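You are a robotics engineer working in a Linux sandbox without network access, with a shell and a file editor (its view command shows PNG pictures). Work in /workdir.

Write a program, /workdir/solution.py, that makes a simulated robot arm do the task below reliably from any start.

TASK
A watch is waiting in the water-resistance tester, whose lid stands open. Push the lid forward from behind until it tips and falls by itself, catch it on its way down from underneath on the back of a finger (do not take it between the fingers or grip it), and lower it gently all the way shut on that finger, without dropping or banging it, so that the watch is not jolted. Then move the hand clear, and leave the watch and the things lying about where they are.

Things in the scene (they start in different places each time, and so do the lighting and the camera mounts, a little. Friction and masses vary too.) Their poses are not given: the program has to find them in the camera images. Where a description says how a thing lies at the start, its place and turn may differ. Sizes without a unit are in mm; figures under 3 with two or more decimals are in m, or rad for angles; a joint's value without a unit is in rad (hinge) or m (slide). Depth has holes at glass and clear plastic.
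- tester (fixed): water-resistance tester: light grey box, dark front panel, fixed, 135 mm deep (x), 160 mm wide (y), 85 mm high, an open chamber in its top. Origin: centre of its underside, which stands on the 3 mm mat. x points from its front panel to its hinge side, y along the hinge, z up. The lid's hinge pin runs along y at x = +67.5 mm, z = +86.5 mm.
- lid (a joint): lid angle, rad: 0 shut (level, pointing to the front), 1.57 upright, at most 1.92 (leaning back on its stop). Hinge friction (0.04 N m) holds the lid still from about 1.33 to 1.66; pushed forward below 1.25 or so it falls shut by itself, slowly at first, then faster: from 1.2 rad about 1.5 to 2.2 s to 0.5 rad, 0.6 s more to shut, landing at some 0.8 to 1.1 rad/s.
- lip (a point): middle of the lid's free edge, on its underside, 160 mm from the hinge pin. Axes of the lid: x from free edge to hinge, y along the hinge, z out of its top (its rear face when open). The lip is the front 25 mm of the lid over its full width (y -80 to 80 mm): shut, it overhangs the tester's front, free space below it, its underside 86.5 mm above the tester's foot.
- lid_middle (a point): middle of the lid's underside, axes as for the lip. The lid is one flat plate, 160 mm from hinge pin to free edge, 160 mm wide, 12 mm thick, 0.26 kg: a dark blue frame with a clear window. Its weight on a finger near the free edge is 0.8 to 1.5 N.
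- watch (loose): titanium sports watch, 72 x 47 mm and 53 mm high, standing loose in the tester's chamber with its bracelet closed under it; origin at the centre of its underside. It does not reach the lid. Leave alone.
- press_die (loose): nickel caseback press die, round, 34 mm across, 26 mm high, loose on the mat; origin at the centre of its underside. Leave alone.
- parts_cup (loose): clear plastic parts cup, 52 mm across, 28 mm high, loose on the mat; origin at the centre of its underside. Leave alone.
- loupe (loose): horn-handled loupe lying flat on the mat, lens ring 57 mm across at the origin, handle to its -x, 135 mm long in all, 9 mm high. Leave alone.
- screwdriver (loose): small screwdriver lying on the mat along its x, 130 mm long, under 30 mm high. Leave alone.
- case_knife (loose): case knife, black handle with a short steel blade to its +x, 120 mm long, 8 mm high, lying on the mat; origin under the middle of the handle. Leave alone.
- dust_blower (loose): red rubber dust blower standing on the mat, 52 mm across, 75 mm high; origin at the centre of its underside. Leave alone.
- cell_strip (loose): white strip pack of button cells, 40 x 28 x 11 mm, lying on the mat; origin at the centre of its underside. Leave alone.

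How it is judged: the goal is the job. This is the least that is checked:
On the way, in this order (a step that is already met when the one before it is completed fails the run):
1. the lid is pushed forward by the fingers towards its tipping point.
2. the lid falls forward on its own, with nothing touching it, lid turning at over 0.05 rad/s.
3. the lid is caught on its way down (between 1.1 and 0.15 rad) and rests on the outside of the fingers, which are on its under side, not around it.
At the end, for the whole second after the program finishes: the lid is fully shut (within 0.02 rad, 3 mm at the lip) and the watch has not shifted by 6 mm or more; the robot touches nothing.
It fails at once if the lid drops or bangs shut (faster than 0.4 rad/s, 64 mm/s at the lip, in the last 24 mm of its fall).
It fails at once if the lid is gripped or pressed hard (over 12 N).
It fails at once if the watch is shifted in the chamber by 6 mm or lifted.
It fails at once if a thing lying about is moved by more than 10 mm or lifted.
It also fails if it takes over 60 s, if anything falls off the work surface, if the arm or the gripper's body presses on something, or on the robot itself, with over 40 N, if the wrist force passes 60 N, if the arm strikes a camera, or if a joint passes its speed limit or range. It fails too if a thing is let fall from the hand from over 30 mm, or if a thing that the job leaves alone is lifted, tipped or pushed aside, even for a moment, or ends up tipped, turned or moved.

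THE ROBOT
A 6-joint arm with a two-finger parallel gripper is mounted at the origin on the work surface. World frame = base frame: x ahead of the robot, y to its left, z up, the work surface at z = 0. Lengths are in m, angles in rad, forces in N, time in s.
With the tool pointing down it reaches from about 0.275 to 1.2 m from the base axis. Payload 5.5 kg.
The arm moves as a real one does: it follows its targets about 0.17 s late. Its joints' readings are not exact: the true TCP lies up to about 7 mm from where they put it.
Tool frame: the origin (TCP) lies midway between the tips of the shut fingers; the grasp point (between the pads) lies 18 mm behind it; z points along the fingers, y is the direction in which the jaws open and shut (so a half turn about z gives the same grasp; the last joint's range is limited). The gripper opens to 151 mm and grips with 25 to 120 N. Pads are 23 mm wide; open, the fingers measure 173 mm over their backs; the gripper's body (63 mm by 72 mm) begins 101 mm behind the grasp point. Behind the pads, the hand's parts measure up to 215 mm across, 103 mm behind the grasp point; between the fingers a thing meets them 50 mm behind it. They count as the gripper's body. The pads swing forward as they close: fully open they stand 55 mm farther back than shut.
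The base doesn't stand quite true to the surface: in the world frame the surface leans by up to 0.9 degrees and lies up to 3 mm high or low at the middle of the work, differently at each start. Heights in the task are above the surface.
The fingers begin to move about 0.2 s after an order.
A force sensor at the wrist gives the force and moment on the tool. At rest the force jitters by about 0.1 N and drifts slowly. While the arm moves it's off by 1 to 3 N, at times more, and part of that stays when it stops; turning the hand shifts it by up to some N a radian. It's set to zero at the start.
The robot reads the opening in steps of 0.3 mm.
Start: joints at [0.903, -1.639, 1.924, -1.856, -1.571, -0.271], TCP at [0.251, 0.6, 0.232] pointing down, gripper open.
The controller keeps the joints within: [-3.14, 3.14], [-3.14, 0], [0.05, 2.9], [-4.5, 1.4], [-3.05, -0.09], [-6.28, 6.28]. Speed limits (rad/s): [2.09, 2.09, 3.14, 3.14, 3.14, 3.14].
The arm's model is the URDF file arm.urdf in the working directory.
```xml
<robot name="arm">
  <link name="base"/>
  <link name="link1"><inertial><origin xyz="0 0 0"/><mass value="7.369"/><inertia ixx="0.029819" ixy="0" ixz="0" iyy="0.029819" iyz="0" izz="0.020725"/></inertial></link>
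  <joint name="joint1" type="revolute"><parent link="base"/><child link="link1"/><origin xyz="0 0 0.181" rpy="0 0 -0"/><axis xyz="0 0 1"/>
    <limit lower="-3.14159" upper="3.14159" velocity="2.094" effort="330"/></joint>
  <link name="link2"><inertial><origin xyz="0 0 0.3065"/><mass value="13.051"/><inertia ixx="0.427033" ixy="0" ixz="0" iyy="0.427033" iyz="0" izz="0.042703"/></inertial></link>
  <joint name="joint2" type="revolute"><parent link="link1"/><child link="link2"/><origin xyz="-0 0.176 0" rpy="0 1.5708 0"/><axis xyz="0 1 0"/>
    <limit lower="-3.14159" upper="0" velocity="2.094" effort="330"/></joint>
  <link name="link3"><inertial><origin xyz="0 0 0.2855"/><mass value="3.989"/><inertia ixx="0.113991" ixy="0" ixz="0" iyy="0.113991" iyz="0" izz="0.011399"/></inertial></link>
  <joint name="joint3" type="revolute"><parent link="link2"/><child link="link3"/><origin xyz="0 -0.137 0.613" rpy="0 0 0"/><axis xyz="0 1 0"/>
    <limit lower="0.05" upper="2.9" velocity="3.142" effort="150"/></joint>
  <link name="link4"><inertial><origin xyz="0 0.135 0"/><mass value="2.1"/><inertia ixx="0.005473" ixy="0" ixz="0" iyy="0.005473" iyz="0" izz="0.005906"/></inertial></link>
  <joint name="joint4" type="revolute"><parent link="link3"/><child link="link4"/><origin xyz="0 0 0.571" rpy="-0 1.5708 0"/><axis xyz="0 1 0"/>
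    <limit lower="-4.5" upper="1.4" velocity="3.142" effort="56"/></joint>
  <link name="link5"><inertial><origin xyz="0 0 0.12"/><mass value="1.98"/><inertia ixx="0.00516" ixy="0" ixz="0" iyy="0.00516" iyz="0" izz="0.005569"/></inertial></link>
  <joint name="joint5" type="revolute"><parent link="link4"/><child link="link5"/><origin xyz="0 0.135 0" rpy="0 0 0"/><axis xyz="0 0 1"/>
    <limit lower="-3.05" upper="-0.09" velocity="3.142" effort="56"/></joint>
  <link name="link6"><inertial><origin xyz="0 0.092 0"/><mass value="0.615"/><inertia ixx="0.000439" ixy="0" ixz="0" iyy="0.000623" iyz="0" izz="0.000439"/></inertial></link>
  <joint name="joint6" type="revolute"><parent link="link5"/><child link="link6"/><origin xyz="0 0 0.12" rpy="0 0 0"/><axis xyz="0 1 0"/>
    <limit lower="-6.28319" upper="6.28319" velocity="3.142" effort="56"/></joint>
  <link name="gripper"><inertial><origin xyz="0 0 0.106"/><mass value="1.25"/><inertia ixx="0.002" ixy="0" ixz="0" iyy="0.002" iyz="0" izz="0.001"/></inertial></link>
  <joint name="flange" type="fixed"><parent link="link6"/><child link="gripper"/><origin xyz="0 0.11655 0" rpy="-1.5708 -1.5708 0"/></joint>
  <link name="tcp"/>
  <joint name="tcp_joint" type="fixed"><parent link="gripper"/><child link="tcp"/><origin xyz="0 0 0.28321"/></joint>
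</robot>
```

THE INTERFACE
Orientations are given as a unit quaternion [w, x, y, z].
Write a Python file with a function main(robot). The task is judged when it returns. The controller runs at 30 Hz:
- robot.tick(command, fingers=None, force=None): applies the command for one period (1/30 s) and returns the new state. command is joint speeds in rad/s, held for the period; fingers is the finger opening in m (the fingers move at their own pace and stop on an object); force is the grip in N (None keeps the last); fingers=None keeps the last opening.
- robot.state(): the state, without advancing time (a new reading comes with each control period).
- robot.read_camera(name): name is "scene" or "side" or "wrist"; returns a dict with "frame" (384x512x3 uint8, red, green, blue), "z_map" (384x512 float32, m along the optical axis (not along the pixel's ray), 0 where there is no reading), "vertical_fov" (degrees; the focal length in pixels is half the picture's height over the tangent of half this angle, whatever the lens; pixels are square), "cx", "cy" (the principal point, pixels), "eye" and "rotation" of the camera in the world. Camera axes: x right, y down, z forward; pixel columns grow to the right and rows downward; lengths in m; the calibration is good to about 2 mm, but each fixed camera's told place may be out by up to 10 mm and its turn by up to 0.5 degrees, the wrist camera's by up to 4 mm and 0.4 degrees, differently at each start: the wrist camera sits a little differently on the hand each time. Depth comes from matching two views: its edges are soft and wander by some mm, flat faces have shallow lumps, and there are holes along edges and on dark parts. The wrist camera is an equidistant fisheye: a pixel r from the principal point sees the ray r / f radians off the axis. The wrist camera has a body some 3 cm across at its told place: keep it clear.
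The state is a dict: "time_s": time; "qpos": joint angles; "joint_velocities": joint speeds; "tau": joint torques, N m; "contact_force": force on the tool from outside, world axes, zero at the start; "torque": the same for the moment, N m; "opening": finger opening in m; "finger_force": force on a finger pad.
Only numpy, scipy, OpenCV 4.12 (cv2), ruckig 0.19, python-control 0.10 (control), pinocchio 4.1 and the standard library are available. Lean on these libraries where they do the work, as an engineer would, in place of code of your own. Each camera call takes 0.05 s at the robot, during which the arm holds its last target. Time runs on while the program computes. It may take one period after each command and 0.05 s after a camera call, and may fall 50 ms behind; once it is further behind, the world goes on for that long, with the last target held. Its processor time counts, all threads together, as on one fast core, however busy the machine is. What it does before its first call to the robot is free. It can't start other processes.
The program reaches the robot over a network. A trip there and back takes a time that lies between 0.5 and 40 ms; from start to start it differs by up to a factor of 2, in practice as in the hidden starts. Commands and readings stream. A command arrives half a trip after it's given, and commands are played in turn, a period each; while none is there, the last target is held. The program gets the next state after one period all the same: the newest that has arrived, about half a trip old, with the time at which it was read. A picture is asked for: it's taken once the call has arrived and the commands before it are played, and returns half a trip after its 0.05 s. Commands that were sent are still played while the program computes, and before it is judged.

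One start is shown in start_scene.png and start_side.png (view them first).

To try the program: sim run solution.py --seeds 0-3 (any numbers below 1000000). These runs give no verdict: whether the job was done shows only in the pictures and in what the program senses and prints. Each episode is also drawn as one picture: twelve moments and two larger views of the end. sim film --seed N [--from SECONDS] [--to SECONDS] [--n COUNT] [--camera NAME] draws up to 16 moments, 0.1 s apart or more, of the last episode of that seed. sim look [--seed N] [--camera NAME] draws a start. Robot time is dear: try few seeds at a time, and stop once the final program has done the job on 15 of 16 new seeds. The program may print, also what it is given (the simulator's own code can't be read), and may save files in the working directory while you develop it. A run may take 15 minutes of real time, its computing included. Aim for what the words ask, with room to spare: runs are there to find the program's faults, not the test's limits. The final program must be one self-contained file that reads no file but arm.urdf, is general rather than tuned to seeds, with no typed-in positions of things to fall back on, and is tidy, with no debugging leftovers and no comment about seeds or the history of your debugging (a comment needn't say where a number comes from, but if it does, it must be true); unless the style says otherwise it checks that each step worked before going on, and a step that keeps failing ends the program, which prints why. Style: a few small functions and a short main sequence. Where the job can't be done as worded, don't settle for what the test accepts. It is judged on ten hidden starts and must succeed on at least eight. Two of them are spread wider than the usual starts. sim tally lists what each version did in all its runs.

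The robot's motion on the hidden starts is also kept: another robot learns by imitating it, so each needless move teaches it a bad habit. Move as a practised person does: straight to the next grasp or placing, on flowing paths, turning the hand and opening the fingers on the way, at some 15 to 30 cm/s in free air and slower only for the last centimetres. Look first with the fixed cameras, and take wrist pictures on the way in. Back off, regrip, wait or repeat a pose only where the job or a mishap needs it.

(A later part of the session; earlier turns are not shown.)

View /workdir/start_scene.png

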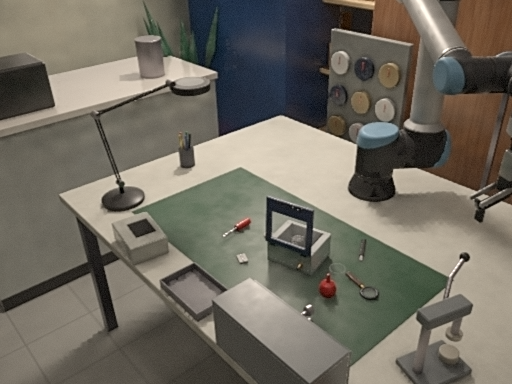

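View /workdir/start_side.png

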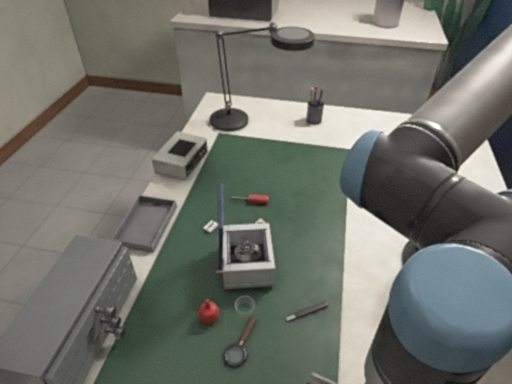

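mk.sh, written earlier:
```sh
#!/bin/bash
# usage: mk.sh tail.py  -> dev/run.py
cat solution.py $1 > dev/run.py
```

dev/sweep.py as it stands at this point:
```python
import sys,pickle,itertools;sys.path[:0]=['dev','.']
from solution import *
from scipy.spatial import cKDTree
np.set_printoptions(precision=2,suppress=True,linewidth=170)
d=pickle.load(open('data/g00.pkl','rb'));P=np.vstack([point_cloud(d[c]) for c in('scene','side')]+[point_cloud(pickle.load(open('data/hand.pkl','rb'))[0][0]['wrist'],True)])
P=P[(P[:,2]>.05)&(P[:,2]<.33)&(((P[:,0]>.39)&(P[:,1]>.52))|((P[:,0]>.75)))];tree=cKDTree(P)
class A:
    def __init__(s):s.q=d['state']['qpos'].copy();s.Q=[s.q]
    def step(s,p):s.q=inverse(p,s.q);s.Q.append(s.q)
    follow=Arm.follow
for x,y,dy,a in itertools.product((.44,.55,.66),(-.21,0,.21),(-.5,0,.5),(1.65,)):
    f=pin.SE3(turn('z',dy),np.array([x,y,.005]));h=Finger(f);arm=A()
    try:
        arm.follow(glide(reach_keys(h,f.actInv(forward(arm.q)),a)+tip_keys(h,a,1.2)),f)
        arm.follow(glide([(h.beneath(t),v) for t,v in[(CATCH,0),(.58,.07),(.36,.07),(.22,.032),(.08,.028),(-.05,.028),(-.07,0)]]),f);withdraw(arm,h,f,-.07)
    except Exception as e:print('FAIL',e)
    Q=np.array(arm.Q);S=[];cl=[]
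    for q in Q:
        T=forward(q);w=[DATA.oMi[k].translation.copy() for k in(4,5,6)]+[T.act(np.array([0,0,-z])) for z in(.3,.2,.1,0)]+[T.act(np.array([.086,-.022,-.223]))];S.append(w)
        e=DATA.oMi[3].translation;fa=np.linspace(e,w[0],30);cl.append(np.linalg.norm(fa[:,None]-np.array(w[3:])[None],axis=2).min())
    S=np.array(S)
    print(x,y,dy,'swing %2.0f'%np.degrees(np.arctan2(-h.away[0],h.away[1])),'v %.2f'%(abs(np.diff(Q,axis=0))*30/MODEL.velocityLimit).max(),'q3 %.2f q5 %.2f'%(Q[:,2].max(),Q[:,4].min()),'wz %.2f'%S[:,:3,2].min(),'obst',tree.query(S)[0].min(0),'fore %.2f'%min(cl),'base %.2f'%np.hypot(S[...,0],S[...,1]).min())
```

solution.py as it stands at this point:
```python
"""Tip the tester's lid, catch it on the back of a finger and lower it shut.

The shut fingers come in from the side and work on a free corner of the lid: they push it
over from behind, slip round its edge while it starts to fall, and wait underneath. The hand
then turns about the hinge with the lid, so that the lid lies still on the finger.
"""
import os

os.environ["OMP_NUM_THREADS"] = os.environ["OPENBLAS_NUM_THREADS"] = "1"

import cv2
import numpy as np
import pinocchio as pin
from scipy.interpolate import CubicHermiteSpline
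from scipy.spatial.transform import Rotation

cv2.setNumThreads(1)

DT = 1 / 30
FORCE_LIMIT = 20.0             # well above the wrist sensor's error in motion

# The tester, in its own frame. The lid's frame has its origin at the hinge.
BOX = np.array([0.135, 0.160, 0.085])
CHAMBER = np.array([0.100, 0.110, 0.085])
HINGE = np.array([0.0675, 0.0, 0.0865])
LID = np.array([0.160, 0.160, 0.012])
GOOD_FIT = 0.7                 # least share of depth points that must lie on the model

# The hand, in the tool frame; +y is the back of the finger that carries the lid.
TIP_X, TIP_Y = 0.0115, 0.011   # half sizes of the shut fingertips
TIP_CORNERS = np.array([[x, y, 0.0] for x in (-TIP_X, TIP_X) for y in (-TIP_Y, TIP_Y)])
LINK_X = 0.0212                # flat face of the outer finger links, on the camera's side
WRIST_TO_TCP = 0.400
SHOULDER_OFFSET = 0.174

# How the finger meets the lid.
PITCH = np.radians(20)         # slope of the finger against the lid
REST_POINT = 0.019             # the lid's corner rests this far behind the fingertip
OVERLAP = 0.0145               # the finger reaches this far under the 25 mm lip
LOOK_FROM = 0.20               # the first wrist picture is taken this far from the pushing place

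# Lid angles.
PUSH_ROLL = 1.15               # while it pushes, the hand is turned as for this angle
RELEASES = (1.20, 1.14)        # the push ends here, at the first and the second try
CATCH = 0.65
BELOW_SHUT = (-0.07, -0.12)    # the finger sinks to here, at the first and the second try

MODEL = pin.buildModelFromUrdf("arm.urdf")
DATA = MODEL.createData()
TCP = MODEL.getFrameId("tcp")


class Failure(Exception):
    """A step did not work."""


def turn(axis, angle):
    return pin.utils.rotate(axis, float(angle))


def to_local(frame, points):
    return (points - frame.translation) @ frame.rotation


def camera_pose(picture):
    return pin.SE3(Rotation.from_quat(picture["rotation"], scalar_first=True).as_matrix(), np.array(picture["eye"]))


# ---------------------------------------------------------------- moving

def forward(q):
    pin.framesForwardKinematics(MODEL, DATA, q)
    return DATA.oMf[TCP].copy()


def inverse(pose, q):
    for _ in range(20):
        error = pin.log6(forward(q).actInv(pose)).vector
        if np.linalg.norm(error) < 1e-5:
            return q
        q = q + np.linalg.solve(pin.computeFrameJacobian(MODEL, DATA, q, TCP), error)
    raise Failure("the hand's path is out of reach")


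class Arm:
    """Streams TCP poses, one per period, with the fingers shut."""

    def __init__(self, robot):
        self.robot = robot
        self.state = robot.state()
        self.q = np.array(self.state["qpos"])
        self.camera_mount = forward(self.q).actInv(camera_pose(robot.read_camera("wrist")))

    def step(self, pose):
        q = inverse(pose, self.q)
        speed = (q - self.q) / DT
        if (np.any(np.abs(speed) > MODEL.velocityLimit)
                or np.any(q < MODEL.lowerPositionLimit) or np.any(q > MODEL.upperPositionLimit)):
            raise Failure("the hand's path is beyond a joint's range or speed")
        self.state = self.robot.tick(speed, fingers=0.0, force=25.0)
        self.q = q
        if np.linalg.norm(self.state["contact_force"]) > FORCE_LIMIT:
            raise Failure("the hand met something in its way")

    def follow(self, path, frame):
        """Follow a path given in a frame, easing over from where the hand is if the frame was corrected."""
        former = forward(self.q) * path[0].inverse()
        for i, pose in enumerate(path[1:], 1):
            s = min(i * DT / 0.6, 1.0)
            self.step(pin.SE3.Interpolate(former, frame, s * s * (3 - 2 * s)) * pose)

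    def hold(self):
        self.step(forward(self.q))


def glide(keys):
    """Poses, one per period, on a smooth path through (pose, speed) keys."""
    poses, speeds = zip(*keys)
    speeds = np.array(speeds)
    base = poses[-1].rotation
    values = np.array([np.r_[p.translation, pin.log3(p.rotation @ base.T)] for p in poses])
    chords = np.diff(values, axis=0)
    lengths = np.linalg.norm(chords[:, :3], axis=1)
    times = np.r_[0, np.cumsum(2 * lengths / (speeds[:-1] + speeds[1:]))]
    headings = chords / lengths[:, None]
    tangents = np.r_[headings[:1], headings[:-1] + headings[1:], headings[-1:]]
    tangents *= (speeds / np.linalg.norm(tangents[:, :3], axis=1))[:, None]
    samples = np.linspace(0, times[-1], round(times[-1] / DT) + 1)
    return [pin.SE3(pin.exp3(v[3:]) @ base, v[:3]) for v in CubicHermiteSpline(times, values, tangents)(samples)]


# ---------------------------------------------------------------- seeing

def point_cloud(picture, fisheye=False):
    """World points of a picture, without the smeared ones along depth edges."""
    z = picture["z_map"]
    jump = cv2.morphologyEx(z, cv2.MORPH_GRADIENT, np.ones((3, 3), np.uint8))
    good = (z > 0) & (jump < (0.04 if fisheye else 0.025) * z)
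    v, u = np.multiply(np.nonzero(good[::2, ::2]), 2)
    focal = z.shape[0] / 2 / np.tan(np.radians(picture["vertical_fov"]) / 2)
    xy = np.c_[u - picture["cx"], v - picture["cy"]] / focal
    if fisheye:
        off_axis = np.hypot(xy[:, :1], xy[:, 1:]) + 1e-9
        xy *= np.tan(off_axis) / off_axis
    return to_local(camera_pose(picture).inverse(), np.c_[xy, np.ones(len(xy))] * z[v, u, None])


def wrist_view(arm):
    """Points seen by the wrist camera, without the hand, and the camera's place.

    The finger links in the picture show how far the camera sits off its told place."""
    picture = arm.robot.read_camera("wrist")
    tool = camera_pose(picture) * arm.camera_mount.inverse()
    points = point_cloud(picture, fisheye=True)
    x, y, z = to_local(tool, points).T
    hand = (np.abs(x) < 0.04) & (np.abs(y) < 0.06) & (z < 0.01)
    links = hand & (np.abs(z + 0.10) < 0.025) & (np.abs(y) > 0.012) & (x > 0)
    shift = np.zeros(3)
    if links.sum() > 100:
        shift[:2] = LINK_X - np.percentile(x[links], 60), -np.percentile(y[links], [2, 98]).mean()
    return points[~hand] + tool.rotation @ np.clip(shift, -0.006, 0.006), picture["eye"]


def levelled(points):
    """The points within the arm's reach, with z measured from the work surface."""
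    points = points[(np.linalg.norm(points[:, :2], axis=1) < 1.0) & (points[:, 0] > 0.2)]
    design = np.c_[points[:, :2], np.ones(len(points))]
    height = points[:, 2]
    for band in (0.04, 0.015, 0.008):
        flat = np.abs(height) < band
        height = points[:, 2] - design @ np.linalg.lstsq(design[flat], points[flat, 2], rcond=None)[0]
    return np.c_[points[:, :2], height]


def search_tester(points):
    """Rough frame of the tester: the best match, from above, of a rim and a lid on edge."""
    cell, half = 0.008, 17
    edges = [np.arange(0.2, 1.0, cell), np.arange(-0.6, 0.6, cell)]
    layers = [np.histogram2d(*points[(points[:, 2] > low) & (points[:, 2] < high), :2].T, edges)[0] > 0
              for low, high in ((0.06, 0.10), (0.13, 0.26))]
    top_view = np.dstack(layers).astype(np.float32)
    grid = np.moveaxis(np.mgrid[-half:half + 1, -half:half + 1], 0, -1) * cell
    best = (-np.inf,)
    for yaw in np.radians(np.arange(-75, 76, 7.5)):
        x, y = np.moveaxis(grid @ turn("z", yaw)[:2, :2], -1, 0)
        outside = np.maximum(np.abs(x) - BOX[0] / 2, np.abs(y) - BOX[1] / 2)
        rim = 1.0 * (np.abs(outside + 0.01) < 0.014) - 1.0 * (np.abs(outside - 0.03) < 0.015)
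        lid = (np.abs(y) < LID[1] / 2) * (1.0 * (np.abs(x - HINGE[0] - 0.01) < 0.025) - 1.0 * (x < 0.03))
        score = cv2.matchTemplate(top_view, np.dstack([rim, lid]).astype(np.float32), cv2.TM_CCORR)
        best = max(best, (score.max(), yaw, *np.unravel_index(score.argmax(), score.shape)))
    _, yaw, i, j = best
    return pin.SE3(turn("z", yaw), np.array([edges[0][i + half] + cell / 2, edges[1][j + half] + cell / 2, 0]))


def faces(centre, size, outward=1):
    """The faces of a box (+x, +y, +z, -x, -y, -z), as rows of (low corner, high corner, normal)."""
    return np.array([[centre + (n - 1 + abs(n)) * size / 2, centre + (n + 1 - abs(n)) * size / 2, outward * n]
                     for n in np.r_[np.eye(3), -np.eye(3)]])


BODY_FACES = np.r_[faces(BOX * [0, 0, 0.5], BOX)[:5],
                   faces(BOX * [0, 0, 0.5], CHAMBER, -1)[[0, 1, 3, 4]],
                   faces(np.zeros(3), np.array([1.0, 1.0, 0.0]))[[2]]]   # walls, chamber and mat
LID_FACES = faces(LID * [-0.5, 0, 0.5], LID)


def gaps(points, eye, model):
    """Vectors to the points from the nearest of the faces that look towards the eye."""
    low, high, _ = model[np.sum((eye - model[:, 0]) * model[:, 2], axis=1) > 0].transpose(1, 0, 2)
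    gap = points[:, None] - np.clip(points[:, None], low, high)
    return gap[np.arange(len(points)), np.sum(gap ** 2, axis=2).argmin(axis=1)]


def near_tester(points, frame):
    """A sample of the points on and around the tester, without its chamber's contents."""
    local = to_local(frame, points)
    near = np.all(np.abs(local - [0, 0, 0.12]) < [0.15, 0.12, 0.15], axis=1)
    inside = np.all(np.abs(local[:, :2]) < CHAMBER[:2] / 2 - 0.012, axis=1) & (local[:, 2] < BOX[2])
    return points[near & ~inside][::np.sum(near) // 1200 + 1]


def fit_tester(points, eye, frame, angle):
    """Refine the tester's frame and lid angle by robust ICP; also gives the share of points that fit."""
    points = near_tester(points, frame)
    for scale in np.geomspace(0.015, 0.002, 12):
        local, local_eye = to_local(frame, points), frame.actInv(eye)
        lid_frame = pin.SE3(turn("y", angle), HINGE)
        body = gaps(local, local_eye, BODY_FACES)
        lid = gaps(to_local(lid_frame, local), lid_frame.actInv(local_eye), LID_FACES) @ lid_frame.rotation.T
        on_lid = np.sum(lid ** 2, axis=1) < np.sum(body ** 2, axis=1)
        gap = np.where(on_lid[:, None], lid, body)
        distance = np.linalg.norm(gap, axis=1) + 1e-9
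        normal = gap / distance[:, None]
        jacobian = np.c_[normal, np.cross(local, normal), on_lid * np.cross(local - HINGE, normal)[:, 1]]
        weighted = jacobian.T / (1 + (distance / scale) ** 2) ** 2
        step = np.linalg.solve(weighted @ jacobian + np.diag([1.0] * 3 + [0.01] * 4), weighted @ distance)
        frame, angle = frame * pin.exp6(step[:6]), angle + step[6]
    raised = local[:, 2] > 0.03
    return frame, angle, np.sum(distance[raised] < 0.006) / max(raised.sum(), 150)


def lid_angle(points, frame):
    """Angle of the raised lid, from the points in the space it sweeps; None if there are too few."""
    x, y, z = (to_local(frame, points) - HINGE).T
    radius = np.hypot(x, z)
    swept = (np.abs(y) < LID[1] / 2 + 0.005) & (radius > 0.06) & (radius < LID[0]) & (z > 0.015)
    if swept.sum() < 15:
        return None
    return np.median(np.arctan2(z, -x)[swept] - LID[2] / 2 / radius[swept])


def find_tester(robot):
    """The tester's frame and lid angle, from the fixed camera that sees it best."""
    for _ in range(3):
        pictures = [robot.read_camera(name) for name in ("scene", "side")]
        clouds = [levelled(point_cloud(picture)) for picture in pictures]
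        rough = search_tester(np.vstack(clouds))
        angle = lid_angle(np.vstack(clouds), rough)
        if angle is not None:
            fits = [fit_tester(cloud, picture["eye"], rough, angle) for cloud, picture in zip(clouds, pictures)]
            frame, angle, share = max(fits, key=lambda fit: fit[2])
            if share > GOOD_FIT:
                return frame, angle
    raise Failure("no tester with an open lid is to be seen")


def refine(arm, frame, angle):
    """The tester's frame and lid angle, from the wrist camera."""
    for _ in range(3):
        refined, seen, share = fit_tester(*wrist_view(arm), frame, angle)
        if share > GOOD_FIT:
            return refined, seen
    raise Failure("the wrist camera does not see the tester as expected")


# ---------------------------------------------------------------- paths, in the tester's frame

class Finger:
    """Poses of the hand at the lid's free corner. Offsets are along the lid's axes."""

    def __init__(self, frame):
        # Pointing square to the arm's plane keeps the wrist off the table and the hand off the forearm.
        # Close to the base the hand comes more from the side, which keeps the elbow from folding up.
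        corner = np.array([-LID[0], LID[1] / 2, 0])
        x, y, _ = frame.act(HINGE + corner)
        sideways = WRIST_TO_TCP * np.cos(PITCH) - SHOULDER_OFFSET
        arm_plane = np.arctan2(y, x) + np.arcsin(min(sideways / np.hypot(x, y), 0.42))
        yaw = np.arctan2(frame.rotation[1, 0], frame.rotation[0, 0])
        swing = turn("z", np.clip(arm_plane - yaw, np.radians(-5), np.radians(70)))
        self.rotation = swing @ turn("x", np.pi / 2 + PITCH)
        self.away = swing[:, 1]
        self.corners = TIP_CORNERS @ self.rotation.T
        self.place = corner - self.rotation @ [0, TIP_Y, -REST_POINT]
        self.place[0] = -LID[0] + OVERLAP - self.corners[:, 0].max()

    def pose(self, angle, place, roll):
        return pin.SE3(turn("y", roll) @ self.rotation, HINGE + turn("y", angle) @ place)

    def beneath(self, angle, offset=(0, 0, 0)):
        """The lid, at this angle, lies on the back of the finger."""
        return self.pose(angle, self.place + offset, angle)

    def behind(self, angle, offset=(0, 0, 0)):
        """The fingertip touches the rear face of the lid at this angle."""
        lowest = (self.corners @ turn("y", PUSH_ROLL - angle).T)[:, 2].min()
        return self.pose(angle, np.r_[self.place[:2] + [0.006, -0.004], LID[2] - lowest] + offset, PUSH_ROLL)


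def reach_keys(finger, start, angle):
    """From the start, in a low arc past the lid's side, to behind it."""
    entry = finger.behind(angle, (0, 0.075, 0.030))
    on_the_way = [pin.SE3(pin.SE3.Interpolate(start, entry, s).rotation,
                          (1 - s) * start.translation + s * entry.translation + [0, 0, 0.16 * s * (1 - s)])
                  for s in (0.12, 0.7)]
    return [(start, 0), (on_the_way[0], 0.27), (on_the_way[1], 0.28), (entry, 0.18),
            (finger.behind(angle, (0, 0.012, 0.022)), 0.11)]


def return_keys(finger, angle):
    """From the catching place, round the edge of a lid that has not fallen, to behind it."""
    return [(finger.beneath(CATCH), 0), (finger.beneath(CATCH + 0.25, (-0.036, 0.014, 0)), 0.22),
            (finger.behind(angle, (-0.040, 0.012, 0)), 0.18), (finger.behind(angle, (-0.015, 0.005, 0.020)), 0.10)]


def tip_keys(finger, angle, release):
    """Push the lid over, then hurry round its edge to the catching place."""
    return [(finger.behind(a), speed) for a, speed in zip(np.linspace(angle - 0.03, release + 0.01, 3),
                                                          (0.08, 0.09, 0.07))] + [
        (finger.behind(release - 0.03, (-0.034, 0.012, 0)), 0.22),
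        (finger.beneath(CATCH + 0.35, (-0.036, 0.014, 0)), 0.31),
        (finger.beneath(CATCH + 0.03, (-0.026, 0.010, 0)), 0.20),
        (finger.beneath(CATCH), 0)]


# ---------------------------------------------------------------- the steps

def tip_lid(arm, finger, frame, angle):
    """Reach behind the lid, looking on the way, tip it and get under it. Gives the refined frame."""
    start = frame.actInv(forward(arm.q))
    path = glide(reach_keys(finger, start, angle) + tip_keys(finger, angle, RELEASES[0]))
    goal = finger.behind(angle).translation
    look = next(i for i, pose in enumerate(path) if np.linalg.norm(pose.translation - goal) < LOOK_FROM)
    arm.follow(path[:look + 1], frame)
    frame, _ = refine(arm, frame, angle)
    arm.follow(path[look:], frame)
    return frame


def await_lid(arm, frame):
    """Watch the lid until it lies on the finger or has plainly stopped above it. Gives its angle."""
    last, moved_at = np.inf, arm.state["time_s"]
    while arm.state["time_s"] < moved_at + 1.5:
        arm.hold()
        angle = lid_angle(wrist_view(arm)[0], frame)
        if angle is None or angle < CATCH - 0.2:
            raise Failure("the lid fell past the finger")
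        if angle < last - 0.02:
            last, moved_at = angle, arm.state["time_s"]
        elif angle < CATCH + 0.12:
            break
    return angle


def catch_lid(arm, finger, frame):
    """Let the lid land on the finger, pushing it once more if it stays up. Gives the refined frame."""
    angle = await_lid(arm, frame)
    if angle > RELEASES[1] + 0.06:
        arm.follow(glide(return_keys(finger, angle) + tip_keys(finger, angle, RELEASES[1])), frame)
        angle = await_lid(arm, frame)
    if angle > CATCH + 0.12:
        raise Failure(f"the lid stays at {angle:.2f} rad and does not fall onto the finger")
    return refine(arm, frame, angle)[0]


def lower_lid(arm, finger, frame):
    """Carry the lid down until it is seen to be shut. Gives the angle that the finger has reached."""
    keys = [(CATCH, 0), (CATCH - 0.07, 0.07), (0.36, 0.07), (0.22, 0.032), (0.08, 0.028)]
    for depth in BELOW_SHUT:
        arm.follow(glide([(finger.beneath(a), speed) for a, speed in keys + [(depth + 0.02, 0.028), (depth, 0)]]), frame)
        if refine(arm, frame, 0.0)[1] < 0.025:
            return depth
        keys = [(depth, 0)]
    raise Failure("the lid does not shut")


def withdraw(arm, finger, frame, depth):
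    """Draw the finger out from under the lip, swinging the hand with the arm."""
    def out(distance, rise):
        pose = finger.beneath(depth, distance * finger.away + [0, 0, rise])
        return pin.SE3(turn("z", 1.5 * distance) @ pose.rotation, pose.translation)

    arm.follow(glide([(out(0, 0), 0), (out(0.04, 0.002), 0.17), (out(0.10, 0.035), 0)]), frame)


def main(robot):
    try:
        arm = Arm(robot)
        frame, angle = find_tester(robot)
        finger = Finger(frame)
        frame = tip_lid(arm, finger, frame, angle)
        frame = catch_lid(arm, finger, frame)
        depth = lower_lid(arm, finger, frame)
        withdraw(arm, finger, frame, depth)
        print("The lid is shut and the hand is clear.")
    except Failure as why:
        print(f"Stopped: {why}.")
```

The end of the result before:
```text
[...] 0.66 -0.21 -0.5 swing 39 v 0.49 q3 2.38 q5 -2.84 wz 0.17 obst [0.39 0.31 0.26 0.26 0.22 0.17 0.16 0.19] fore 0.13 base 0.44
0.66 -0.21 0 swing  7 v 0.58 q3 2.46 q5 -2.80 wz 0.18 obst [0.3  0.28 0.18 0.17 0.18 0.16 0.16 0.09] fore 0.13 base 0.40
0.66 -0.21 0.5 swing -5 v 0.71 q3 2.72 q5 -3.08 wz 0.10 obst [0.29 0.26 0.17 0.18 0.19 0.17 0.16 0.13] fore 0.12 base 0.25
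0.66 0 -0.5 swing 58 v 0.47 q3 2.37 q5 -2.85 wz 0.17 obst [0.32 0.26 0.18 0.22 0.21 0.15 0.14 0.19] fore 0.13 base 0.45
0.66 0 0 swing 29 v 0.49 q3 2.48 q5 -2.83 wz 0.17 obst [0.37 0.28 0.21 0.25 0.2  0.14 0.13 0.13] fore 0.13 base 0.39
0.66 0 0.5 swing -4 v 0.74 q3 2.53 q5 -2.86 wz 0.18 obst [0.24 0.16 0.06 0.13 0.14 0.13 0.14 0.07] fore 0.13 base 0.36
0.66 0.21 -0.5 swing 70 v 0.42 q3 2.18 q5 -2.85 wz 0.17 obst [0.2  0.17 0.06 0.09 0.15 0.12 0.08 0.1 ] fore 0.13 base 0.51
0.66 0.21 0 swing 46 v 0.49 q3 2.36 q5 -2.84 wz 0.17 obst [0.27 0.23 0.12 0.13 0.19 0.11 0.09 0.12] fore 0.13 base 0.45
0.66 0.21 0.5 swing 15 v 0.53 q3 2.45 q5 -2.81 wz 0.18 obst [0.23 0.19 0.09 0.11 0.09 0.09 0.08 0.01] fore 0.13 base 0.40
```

```bash
cd /workdir; cat >> dev/sweep.py <<'E'
    D,I=tree.query(S)
    if D.min()<.07:
        k=np.unravel_index(D.argmin(),D.shape);print('     at',k[0]/30,k[1],S[k],P[I[k]])
import matplotlib; matplotlib.use('Agg'); import matplotlib.pyplot as plt
plt.figure(figsize=(10,10));m=(P[:,1]>.1)&(P[:,0]<1)&(P[:,1]<.8);P=P[m];P=P[np.argsort(P[:,2])];plt.scatter(P[:,0],P[:,1],c=P[:,2],s=4,cmap='jet');plt.colorbar();plt.savefig('dev/a.png')
E
python dev/sweep.py | grep -B1 ' at'
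```

View /workdir/dev/a.png

```text
0.44 0 0.5 swing  1 v 0.40 q3 2.78 q5 -2.77 wz 0.20 obst [0.21 0.15 0.05 0.11 0.17 0.17 0.17 0.09] fore 0.13 base 0.21
     at 2.1 2 [0.42 0.57 0.3 ] [0.45 0.6  0.27]
--
0.44 0.21 0.5 swing 33 v 0.38 q3 2.73 q5 -2.83 wz 0.18 obst [0.27 0.29 0.21 0.14 0.1  0.12 0.13 0.03] fore 0.13 base 0.25
     at 1.5666666666666667 7 [0.42 0.59 0.3 ] [0.45 0.6  0.27]
--
0.55 0 0.5 swing -0 v 0.58 q3 2.69 q5 -2.79 wz 0.20 obst [0.24 0.15 0.06 0.12 0.16 0.15 0.15 0.07] fore 0.13 base 0.27
     at 2.3333333333333335 2 [0.53 0.58 0.3 ] [0.52 0.62 0.25]
--
0.55 0.21 0.5 swing 24 v 0.48 q3 2.62 q5 -2.82 wz 0.17 obst [0.24 0.22 0.16 0.13 0.1  0.1  0.1  0.02] fore 0.13 base 0.31
     at 1.8333333333333333 7 [0.54 0.62 0.27] [0.53 0.62 0.25]
--
0.66 0 0.5 swing -4 v 0.74 q3 2.53 q5 -2.86 wz 0.18 obst [0.24 0.16 0.06 0.13 0.14 0.13 0.14 0.07] fore 0.13 base 0.36
     at 2.6333333333333333 2 [0.65 0.59 0.28] [0.65 0.63 0.23]
0.66 0.21 -0.5 swing 70 v 0.42 q3 2.18 q5 -2.85 wz 0.17 obst [0.2  0.17 0.06 0.09 0.15 0.12 0.08 0.1 ] fore 0.13 base 0.51
     at 7.033333333333333 2 [0.39 0.59 0.29] [0.44 0.61 0.27]
--
0.66 0.21 0.5 swing 15 v 0.53 q3 2.45 q5 -2.81 wz 0.18 obst [0.23 0.19 0.09 0.11 0.09 0.09 0.08 0.01] fore 0.13 base 0.40
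     at 2.2 7 [0.66 0.63 0.24] [0.65 0.63 0.23]
```

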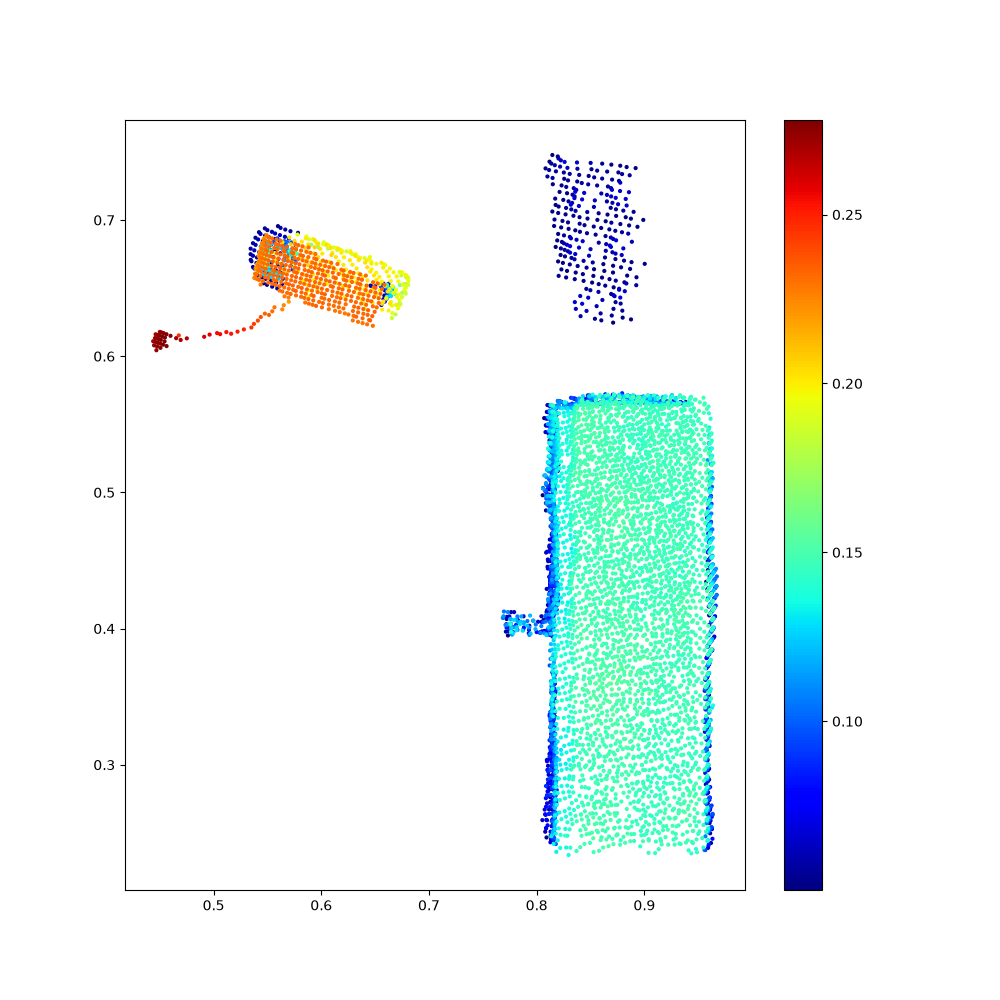

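```bash
cd /workdir; python - <<'E'
s=open('solution.py').read()
a=s.index("    def pose(self, angle, place, roll)");b=s.index("def reach_keys")
s=s[:a]+'''    def beneath(self, angle, offset=(0, 0, 0)):
        """The lid, at this angle, lies on the back of the finger."""
        return pin.SE3(turn("y", angle), HINGE) * pin.SE3(self.rotation, self.place + offset)


def behind(angle, offset=(0, 0, 0)):
    """Pose in which the fingertip, slanting down, touches the rear face of the lid at this angle."""
    rotation = turn("y", PUSH_ROLL - angle) @ turn("z", PUSH_SWING) @ turn("x", np.pi / 2 + PITCH)
    height = LID[2] - (TIP_CORNERS @ rotation.T)[:, 2].min()
    return pin.SE3(turn("y", angle), HINGE) * pin.SE3(rotation, np.r_[PUSH_PLACE, height] + offset)


'''+s[b:]
s=s.replace("finger.behind(","behind(").replace("reach_keys(finger, start","reach_keys(start")
s=s.replace("""        self.corners = TIP_CORNERS @ self.rotation.T
""","").replace("self.corners[:, 0].max()","(TIP_CORNERS @ self.rotation.T)[:, 0].max()")
s=s.replace("PUSH_ROLL = 1.15               # while it pushes, the hand is turned as for this angle\n","")
s=s.replace("LOOK_FROM = 0.20","""PUSH_PLACE = (-0.149, 0.064)   # where the fingertip pushes, in the lid's frame
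PUSH_SWING, PUSH_ROLL = 0.75, 1.15   # the pushing hand's turn about the lid's normal and about the hinge
LOOK_FROM = 0.20""")
s=s.replace('''"""Poses of the hand at the lid's free corner. Offsets are along the lid's axes."""''','''"""How the finger is held under the lid's free corner."""''')
s=s.replace("paths, in the tester's frame\n","paths\n# Poses are in the tester's frame; offsets are along the lid's axes.\n")
open('solution.py','w').write(s)
E
sed -i 's/reach_keys(h,/reach_keys(/' dev/sweep.py; python dev/sweep.py
```

```text
0.44 -0.21 -0.5 swing 40 v 0.40 q3 2.71 q5 -2.83 wz 0.18 obst [0.43 0.43 0.34 0.32 0.24 0.19 0.18 0.21] fore 0.13 base 0.26
0.44 -0.21 0 swing  4 v 1.98 q3 2.75 q5 -2.79 wz 0.20 obst [0.43 0.4  0.35 0.32 0.24 0.19 0.18 0.21] fore 0.13 base 0.23
0.44 -0.21 0.5 swing -5 v 2.93 q3 3.11 q5 -3.05 wz 0.10 obst [0.43 0.46 0.41 0.32 0.25 0.2  0.19 0.24] fore 0.03 base 0.06
0.44 0 -0.5 swing 70 v 0.78 q3 2.69 q5 -2.85 wz 0.17 obst [0.43 0.45 0.35 0.3  0.23 0.17 0.17 0.19] fore 0.13 base 0.26
0.44 0 0 swing 38 v 0.38 q3 2.75 q5 -2.81 wz 0.18 obst [0.43 0.37 0.33 0.3  0.23 0.17 0.16 0.18] fore 0.13 base 0.23
0.44 0 0.5 swing  1 v 2.20 q3 2.78 q5 -2.77 wz 0.20 obst [0.37 0.33 0.25 0.29 0.24 0.18 0.17 0.2 ] fore 0.13 base 0.21
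0.44 0.21 -0.5 swing 70 v 0.72 q3 2.26 q5 -2.72 wz 0.17 obst [0.26 0.35 0.25 0.21 0.2  0.14 0.13 0.12] fore 0.13 base 0.46
0.44 0.21 0 swing 65 v 0.66 q3 2.65 q5 -2.86 wz 0.17 obst [0.37 0.31 0.26 0.22 0.18 0.13 0.12 0.12] fore 0.13 base 0.29
0.44 0.21 0.5 swing 33 v 0.51 q3 2.73 q5 -2.83 wz 0.18 obst [0.32 0.32 0.25 0.18 0.13 0.13 0.13 0.07] fore 0.13 base 0.25
0.55 -0.21 -0.5 swing 41 v 0.47 q3 2.57 q5 -2.84 wz 0.17 obst [0.43 0.38 0.29 0.31 0.23 0.18 0.17 0.2 ] fore 0.13 base 0.34
0.55 -0.21 0 swing  9 v 1.63 q3 2.65 q5 -2.80 wz 0.18 obst [0.43 0.4  0.32 0.31 0.23 0.18 0.17 0.2 ] fore 0.13 base 0.29
0.55 -0.21 0.5 swing -5 v 1.46 q3 2.91 q5 -3.05 wz 0.10 obst [0.43 0.42 0.38 0.32 0.24 0.19 0.17 0.22] fore 0.09 base 0.15
0.55 0 -0.5 swing 64 v 0.63 q3 2.56 q5 -2.86 wz 0.17 obst [0.41 0.35 0.24 0.29 0.22 0.16 0.15 0.18] fore 0.13 base 0.35
0.55 0 0 swing 35 v 0.49 q3 2.66 q5 -2.83 wz 0.18 obst [0.43 0.36 0.27 0.29 0.22 0.16 0.15 0.18] fore 0.13 base 0.29
0.55 0 0.5 swing -0 v 2.46 q3 2.69 q5 -2.79 wz 0.20 obst [0.35 0.26 0.19 0.27 0.22 0.17 0.15 0.18] fore 0.13 base 0.27
0.55 0.21 -0.5 swing 70 v 0.81 q3 2.22 q5 -2.81 wz 0.17 obst [0.23 0.26 0.16 0.13 0.17 0.13 0.12 0.09] fore 0.13 base 0.51
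0.55 0.21 0 swing 54 v 0.50 q3 2.52 q5 -2.85 wz 0.17 obst [0.36 0.33 0.25 0.21 0.19 0.12 0.1  0.13] fore 0.13 base 0.36
0.55 0.21 0.5 swing 24 v 0.78 q3 2.62 q5 -2.82 wz 0.17 obst [0.31 0.28 0.21 0.19 0.15 0.12 0.1  0.08] fore 0.13 base 0.31
0.66 -0.21 -0.5 swing 39 v 0.51 q3 2.38 q5 -2.84 wz 0.17 obst [0.39 0.31 0.26 0.26 0.22 0.17 0.16 0.19] fore 0.13 base 0.44
0.66 -0.21 0 swing  7 v 1.70 q3 2.46 q5 -2.80 wz 0.18 obst [0.38 0.35 0.24 0.25 0.22 0.17 0.16 0.2 ] fore 0.13 base 0.40
0.66 -0.21 0.5 swing -5 v 1.28 q3 2.72 q5 -3.04 wz 0.10 obst [0.43 0.39 0.33 0.31 0.23 0.17 0.16 0.21] fore 0.12 base 0.25
0.66 0 -0.5 swing 58 v 0.59 q3 2.37 q5 -2.85 wz 0.17 obst [0.32 0.26 0.18 0.22 0.21 0.15 0.14 0.19] fore 0.13 base 0.45
0.66 0 0 swing 29 v 0.59 q3 2.48 q5 -2.83 wz 0.17 obst [0.38 0.28 0.21 0.26 0.21 0.14 0.13 0.18] fore 0.13 base 0.39
0.66 0 0.5 swing -4 v 2.95 q3 2.53 q5 -2.84 wz 0.18 obst [0.34 0.22 0.18 0.28 0.21 0.15 0.14 0.17] fore 0.13 base 0.36
0.66 0.21 -0.5 swing 70 v 0.89 q3 2.18 q5 -2.85 wz 0.17 obst [0.2  0.17 0.06 0.09 0.15 0.12 0.08 0.1 ] fore 0.13 base 0.51
     at 7.066666666666666 2 [0.39 0.59 0.29] [0.44 0.61 0.27]
0.66 0.21 0 swing 46 v 0.49 q3 2.36 q5 -2.84 wz 0.17 obst [0.27 0.23 0.12 0.13 0.19 0.11 0.09 0.12] fore 0.13 base 0.45
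0.66 0.21 0.5 swing 15 v 1.21 q3 2.45 q5 -2.81 wz 0.18 obst [0.25 0.21 0.09 0.12 0.18 0.11 0.08 0.11] fore 0.13 base 0.40
```

```bash
cd /workdir; python - <<'E'
s=open('solution.py').read()
a=s.index("class Finger");b=s.index("def behind")
s=s[:a]+'''class Finger:
    """How the finger is held under the lid's free corner."""

    def __init__(self, frame):
        # Pointing square to the arm's plane keeps the wrist off the table and the hand off the forearm.
        # Close to the base the hand comes more from the side, which keeps the elbow from folding up.
        x, y, _ = frame.act(HINGE + CORNER)
        sideways = WRIST_TO_TCP * np.cos(PITCH) - SHOULDER_OFFSET
        arm_plane = np.arctan2(y, x) + np.arcsin(min(sideways / np.hypot(x, y), 0.42))
        yaw = np.arctan2(frame.rotation[1, 0], frame.rotation[0, 0])
        self.swing = np.clip(arm_plane - yaw, 0.0, 1.2)
        self.away = turn("z", self.swing)[:, 1]

    def beneath(self, angle, offset=(0, 0, 0)):
        """Pose in which the lid, at this angle, lies on the back of the finger."""
        swing = np.interp(angle, [BELOW_SHUT[0], PUSH_ROLL], [self.swing, PUSH_SWING])
        rotation = turn("z", swing) @ turn("x", np.pi / 2 + PITCH)
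        place = CORNER - rotation @ [0, TIP_Y, -REST_POINT]
        place[0] = CORNER[0] + OVERLAP - (TIP_CORNERS @ rotation.T)[:, 0].max()
        return pin.SE3(turn("y", angle), HINGE) * pin.SE3(rotation, place + offset)


'''+s[b:]
s=s.replace("GOOD_FIT = 0.7","CORNER = LID * [-1, 0.5, 0]    # the lid's free corner on the side that the arm comes from\nGOOD_FIT = 0.7")
open('solution.py','w').write(s)
E
python dev/sweep.py
```

```text
0.44 -0.21 -0.5 swing 40 v 0.38 q3 2.71 q5 -2.83 wz 0.18 obst [0.43 0.43 0.34 0.32 0.24 0.19 0.18 0.21] fore 0.13 base 0.26
0.44 -0.21 0 swing  4 v 0.50 q3 2.77 q5 -2.79 wz 0.20 obst [0.43 0.44 0.35 0.32 0.24 0.19 0.18 0.21] fore 0.13 base 0.20
FAIL the hand's path is out of reach
0.44 -0.21 0.5 swing -0 v 3.09 q3 2.84 q5 -2.29 wz 0.36 obst [0.43 0.46 0.41 0.32 0.25 0.2  0.19 0.24] fore 0.16 base 0.04
0.44 0 -0.5 swing 69 v 0.43 q3 2.68 q5 -2.85 wz 0.17 obst [0.43 0.4  0.29 0.3  0.23 0.17 0.17 0.19] fore 0.13 base 0.28
0.44 0 0 swing 38 v 0.40 q3 2.75 q5 -2.81 wz 0.18 obst [0.43 0.37 0.34 0.3  0.23 0.17 0.16 0.18] fore 0.13 base 0.23
0.44 0 0.5 swing  1 v 0.61 q3 2.81 q5 -2.77 wz 0.20 obst [0.43 0.39 0.31 0.29 0.24 0.18 0.17 0.2 ] fore 0.13 base 0.16
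0.44 0.21 -0.5 swing 69 v 0.40 q3 2.22 q5 -2.71 wz 0.17 obst [0.25 0.3  0.19 0.15 0.17 0.14 0.13 0.09] fore 0.13 base 0.51
0.44 0.21 0 swing 65 v 0.46 q3 2.65 q5 -2.86 wz 0.17 obst [0.37 0.31 0.26 0.22 0.18 0.13 0.12 0.12] fore 0.13 base 0.29
0.44 0.21 0.5 swing 33 v 0.38 q3 2.73 q5 -2.83 wz 0.18 obst [0.32 0.32 0.25 0.18 0.13 0.13 0.13 0.07] fore 0.13 base 0.25
0.55 -0.21 -0.5 swing 41 v 0.46 q3 2.57 q5 -2.84 wz 0.17 obst [0.43 0.38 0.29 0.31 0.23 0.18 0.17 0.2 ] fore 0.13 base 0.34
0.55 -0.21 0 swing  9 v 0.54 q3 2.65 q5 -2.80 wz 0.18 obst [0.43 0.41 0.32 0.31 0.23 0.18 0.17 0.2 ] fore 0.13 base 0.29
0.55 -0.21 0.5 swing -0 v 0.92 q3 2.96 q5 -2.45 wz 0.09 obst [0.43 0.45 0.41 0.32 0.24 0.19 0.17 0.22] fore 0.07 base 0.11
0.55 0 -0.5 swing 64 v 0.49 q3 2.56 q5 -2.86 wz 0.17 obst [0.4  0.32 0.22 0.28 0.22 0.16 0.15 0.18] fore 0.13 base 0.35
0.55 0 0 swing 35 v 0.44 q3 2.66 q5 -2.83 wz 0.18 obst [0.43 0.38 0.29 0.29 0.22 0.16 0.15 0.18] fore 0.13 base 0.29
0.55 0 0.5 swing -0 v 0.58 q3 2.73 q5 -2.79 wz 0.20 obst [0.42 0.34 0.3  0.28 0.22 0.17 0.15 0.18] fore 0.13 base 0.23
0.55 0.21 -0.5 swing 69 v 0.42 q3 2.20 q5 -2.80 wz 0.17 obst [0.2  0.22 0.11 0.09 0.15 0.13 0.12 0.09] fore 0.13 base 0.51
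0.55 0.21 0 swing 54 v 0.48 q3 2.52 q5 -2.85 wz 0.17 obst [0.33 0.31 0.21 0.18 0.19 0.12 0.1  0.11] fore 0.13 base 0.36
0.55 0.21 0.5 swing 24 v 0.47 q3 2.62 q5 -2.82 wz 0.17 obst [0.31 0.28 0.25 0.19 0.15 0.12 0.1  0.08] fore 0.13 base 0.31
0.66 -0.21 -0.5 swing 39 v 0.49 q3 2.38 q5 -2.84 wz 0.17 obst [0.39 0.31 0.26 0.26 0.22 0.17 0.16 0.19] fore 0.13 base 0.44
0.66 -0.21 0 swing  7 v 0.56 q3 2.46 q5 -2.80 wz 0.18 obst [0.43 0.35 0.29 0.3  0.22 0.17 0.16 0.2 ] fore 0.13 base 0.40
0.66 -0.21 0.5 swing -0 v 0.90 q3 2.78 q5 -2.43 wz 0.10 obst [0.43 0.43 0.4  0.31 0.23 0.17 0.16 0.21] fore 0.11 base 0.21
0.66 0 -0.5 swing 58 v 0.51 q3 2.37 q5 -2.85 wz 0.17 obst [0.32 0.24 0.17 0.22 0.21 0.15 0.14 0.18] fore 0.13 base 0.45
0.66 0 0 swing 29 v 0.48 q3 2.48 q5 -2.83 wz 0.17 obst [0.38 0.31 0.22 0.26 0.21 0.14 0.13 0.18] fore 0.13 base 0.39
0.66 0 0.5 swing -0 v 0.70 q3 2.59 q5 -2.79 wz 0.16 obst [0.42 0.33 0.28 0.29 0.21 0.15 0.14 0.17] fore 0.13 base 0.32
0.66 0.21 -0.5 swing 69 v 0.50 q3 2.16 q5 -2.85 wz 0.17 obst [0.17 0.14 0.02 0.08 0.15 0.12 0.08 0.1 ] fore 0.13 base 0.51
     at 7.1 2 [0.42 0.61 0.29] [0.44 0.61 0.27]
0.66 0.21 0 swing 46 v 0.50 q3 2.36 q5 -2.84 wz 0.17 obst [0.26 0.23 0.12 0.13 0.19 0.11 0.09 0.12] fore 0.13 base 0.45
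0.66 0.21 0.5 swing 15 v 0.52 q3 2.45 q5 -2.81 wz 0.18 obst [0.33 0.27 0.19 0.2  0.18 0.11 0.08 0.11] fore 0.13 base 0.40
```

```bash
cd /workdir; rm data/r_*; (cat solution.py; echo "RELEASES=(1.38,1.14)"; cat dev/log.py) > dev/retry.py; sim run dev/retry.py --seeds 2;  dev/mk.sh dev/log.py; sim run dev/run.py --seeds 3-8
```

```text
seed 2: ran (16.39 s, 0.13 s of it while the program computed)
  peaks (forces smoothed over 0.04 s; joint_speed as a share of its limit): {'wrist_N': 3.65, 'joint_speed': 0.41}
  printed:
    The lid is shut and the hand is clear.
    pose [550.8 -14.8   9.2] yaw -0.25
     fit t=0.00 [-5.   9.8 -6. ] lid 1.570 share 0.84
     fit t=0.00 [ 7.5 13.3 -7.3] lid 1.576 share 0.93
     fit t=2.52 [ 4.  -1.2 -3. ] lid 1.610 share 1.00
     fit t=10.73 [ 3.8 -0.3 -1. ] lid 0.626 share 1.00
     fit t=13.77 [ 0. -0.  0.] lid -0.015 share 1.00
     lid 0.00:1.52 5.58:1.37 5.66:1.37 5.74:1.37 5.83:1.37 5.91:1.37 5.99:1.37 6.08:1.37 6.17:1.37 6.25:1.37 6.33:1.37 6.42:1.37 6.50:1.37 6.58:1.37 6.67:1.37 6.76:1.37 6.84:1.37 6.92:1.37 7.01:1.37 7.09:1.37 10.31:0.85 10.40:0.82 10.48:0.76 10.57:0.72 10.65:0.68 10.73:0.68
seed 2 drawn, picture: /workdir/pics/film_16_2.png
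1 run
seed 3: ran (12.11 s, 0.09 s of it while the program computed)
  peaks (forces smoothed over 0.04 s; joint_speed as a share of its limit): {'wrist_N': 3.46, 'joint_speed': 0.41}
  printed:
    The lid is shut and the hand is clear.
    pose [575.  133.1   8.5] yaw 0.19
     fit t=0.00 [ 8.4 -1.2 -7.9] lid 1.520 share 0.91
     fit t=0.00 [ 2.8  1.5 -7.3] lid 1.557 share 0.96
     fit t=1.88 [ 4.1 -1.7  0.4] lid 1.619 share 0.99
     fit t=6.46 [ 3.3 -0.6  0.7] lid 0.635 share 1.00
     fit t=9.49 [ 0. -0. -0.] lid -0.016 share 1.00
     lid 0.00:1.54 5.03:1.08 5.11:1.06 5.20:1.05 5.28:1.03 5.37:1.01 5.45:0.99 5.53:0.97 5.62:0.95 5.70:0.93 5.78:0.89 5.87:0.86 5.95:0.83 6.04:0.80 6.12:0.76 6.21:0.73 6.29:0.68 6.38:0.66 6.46:0.66
seed 4: ran (12.92 s, 0.08 s of it while the program computed)
  peaks (forces smoothed over 0.04 s; joint_speed as a share of its limit): {'wrist_N': 3.39, 'joint_speed': 0.43}
  printed:
    The lid is shut and the hand is clear.
    pose [ 595.4 -120.5   11.5] yaw -0.08
     fit t=0.00 [-0.1 -7.7 -5.4] lid 1.546 share 0.83
     fit t=0.00 [-1.7  5.8 -8.7] lid 1.579 share 0.96
     fit t=2.83 [ 1.1 -0.5 -1.8] lid 1.630 share 0.99
     fit t=7.27 [ 2.2 -0.4 -0.4] lid 0.628 share 1.00
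     fit t=10.30 [ 0. -0. -0.] lid -0.016 share 1.00
     lid 0.00:1.57 6.08:1.06 6.17:1.04 6.26:1.02 6.34:1.00 6.42:0.97 6.51:0.95 6.59:0.92 6.67:0.89 6.76:0.85 6.84:0.82 6.92:0.78 7.01:0.74 7.10:0.69 7.18:0.67 7.27:0.67
seed 5: ran (11.47 s, 0.16 s of it while the program computed)
  peaks (forces smoothed over 0.04 s; joint_speed as a share of its limit): {'wrist_N': 3.78, 'joint_speed': 0.39}
  printed:
    The lid is shut and the hand is clear.
    pose [478.9 141.    8.6] yaw -0.11
     fit t=0.00 [ 0.7 -5.1 -6.2] lid 1.657 share 0.88
     fit t=0.00 [-1.4  2.1 -9.4] lid 1.617 share 0.98
     fit t=1.77 [ 1.6 -1.1 -4.4] lid 1.640 share 1.00
     fit t=5.85 [ 2.  -0.5 -2.1] lid 0.621 share 1.00
     fit t=8.86 [ 0. -0.  0.] lid -0.008 share 1.00
     lid 0.00:1.55 5.09:0.99 5.18:0.96 5.27:0.94 5.35:0.92 5.43:0.87 5.52:0.83 5.60:0.79 5.68:0.74 5.77:0.70 5.85:0.69
seed 6: ran (11.77 s, 0.11 s of it while the program computed)
  peaks (forces smoothed over 0.04 s; joint_speed as a share of its limit): {'wrist_N': 3.47, 'joint_speed': 0.4}
  printed:
    The lid is shut and the hand is clear.
    pose [544.9 123.4  12.5] yaw 0.22
     fit t=0.00 [ 15.5  -2.2 -12.8] lid 1.624 share 0.91
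     fit t=0.00 [  8.3   2.5 -12.9] lid 1.631 share 0.93
     fit t=1.82 [ 4.9 -3.9  0.2] lid 1.676 share 0.88
     fit t=6.12 [ 3.6 -1.1  0.5] lid 0.647 share 1.00
     fit t=9.16 [-0.  0.  0.] lid -0.020 share 1.00
     lid 0.00:1.66 5.11:1.04 5.20:1.02 5.28:0.99 5.37:0.97 5.45:0.95 5.53:0.93 5.62:0.88 5.70:0.84 5.78:0.81 5.88:0.76 5.96:0.72 6.04:0.68 6.12:0.67
seed 7: ran (11.79 s, 0.09 s of it while the program computed)
  peaks (forces smoothed over 0.04 s; joint_speed as a share of its limit): {'wrist_N': 3.37, 'joint_speed': 0.41}
  printed:
    The lid is shut and the hand is clear.
    pose [562.3  36.8  11.4] yaw 0.21
     fit t=0.00 [-2.5 13.6 -9.1] lid 1.598 share 0.87
     fit t=0.00 [  1.    7.1 -10.6] lid 1.611 share 0.94
     fit t=2.08 [ 6.1 -3.6 -1.1] lid 1.669 share 0.87
     fit t=6.13 [ 3.1 -1.3 -0.4] lid 0.653 share 1.00
     fit t=9.18 [-0. -0.  0.] lid -0.007 share 1.00
     lid 0.00:1.55 5.29:1.02 5.38:0.99 5.47:0.96 5.55:0.93 5.63:0.89 5.72:0.85 5.80:0.81 5.88:0.77 5.97:0.72 6.05:0.67 6.13:0.67
seed 8: ran (11.62 s)
  peaks (forces smoothed over 0.04 s; joint_speed as a share of its limit): {'wrist_N': 3.55, 'joint_speed': 0.35}
  printed:
    The lid is shut and the hand is clear.
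    pose [509.8  22.7   9.5] yaw -0.08
     fit t=0.00 [12.8 -6.  -6.9] lid 1.460 share 0.88
     fit t=0.00 [ -5.4 -13.6  -7.9] lid 1.538 share 0.92
     fit t=2.08 [ 4.7 -3.4 -1.7] lid 1.553 share 0.99
     fit t=5.97 [ 3.9 -1.3 -0.5] lid 0.636 share 0.99
     fit t=9.00 [ 0. -0. -0.] lid -0.022 share 1.00
     lid 0.00:1.60 5.21:0.98 5.29:0.95 5.38:0.92 5.46:0.87 5.54:0.85 5.62:0.80 5.71:0.75 5.79:0.70 5.88:0.68 5.97:0.68
seed 3 drawn, picture: /workdir/pics/film_22_3.png
seed 4 drawn, picture: /workdir/pics/film_22_4.png
seed 5 drawn, picture: /workdir/pics/film_22_5.png
seed 6 drawn, picture: /workdir/pics/film_22_6.png
seed 7 drawn, picture: /workdir/pics/film_22_7.png
seed 8 drawn, picture: /workdir/pics/film_22_8.png
6 run
```

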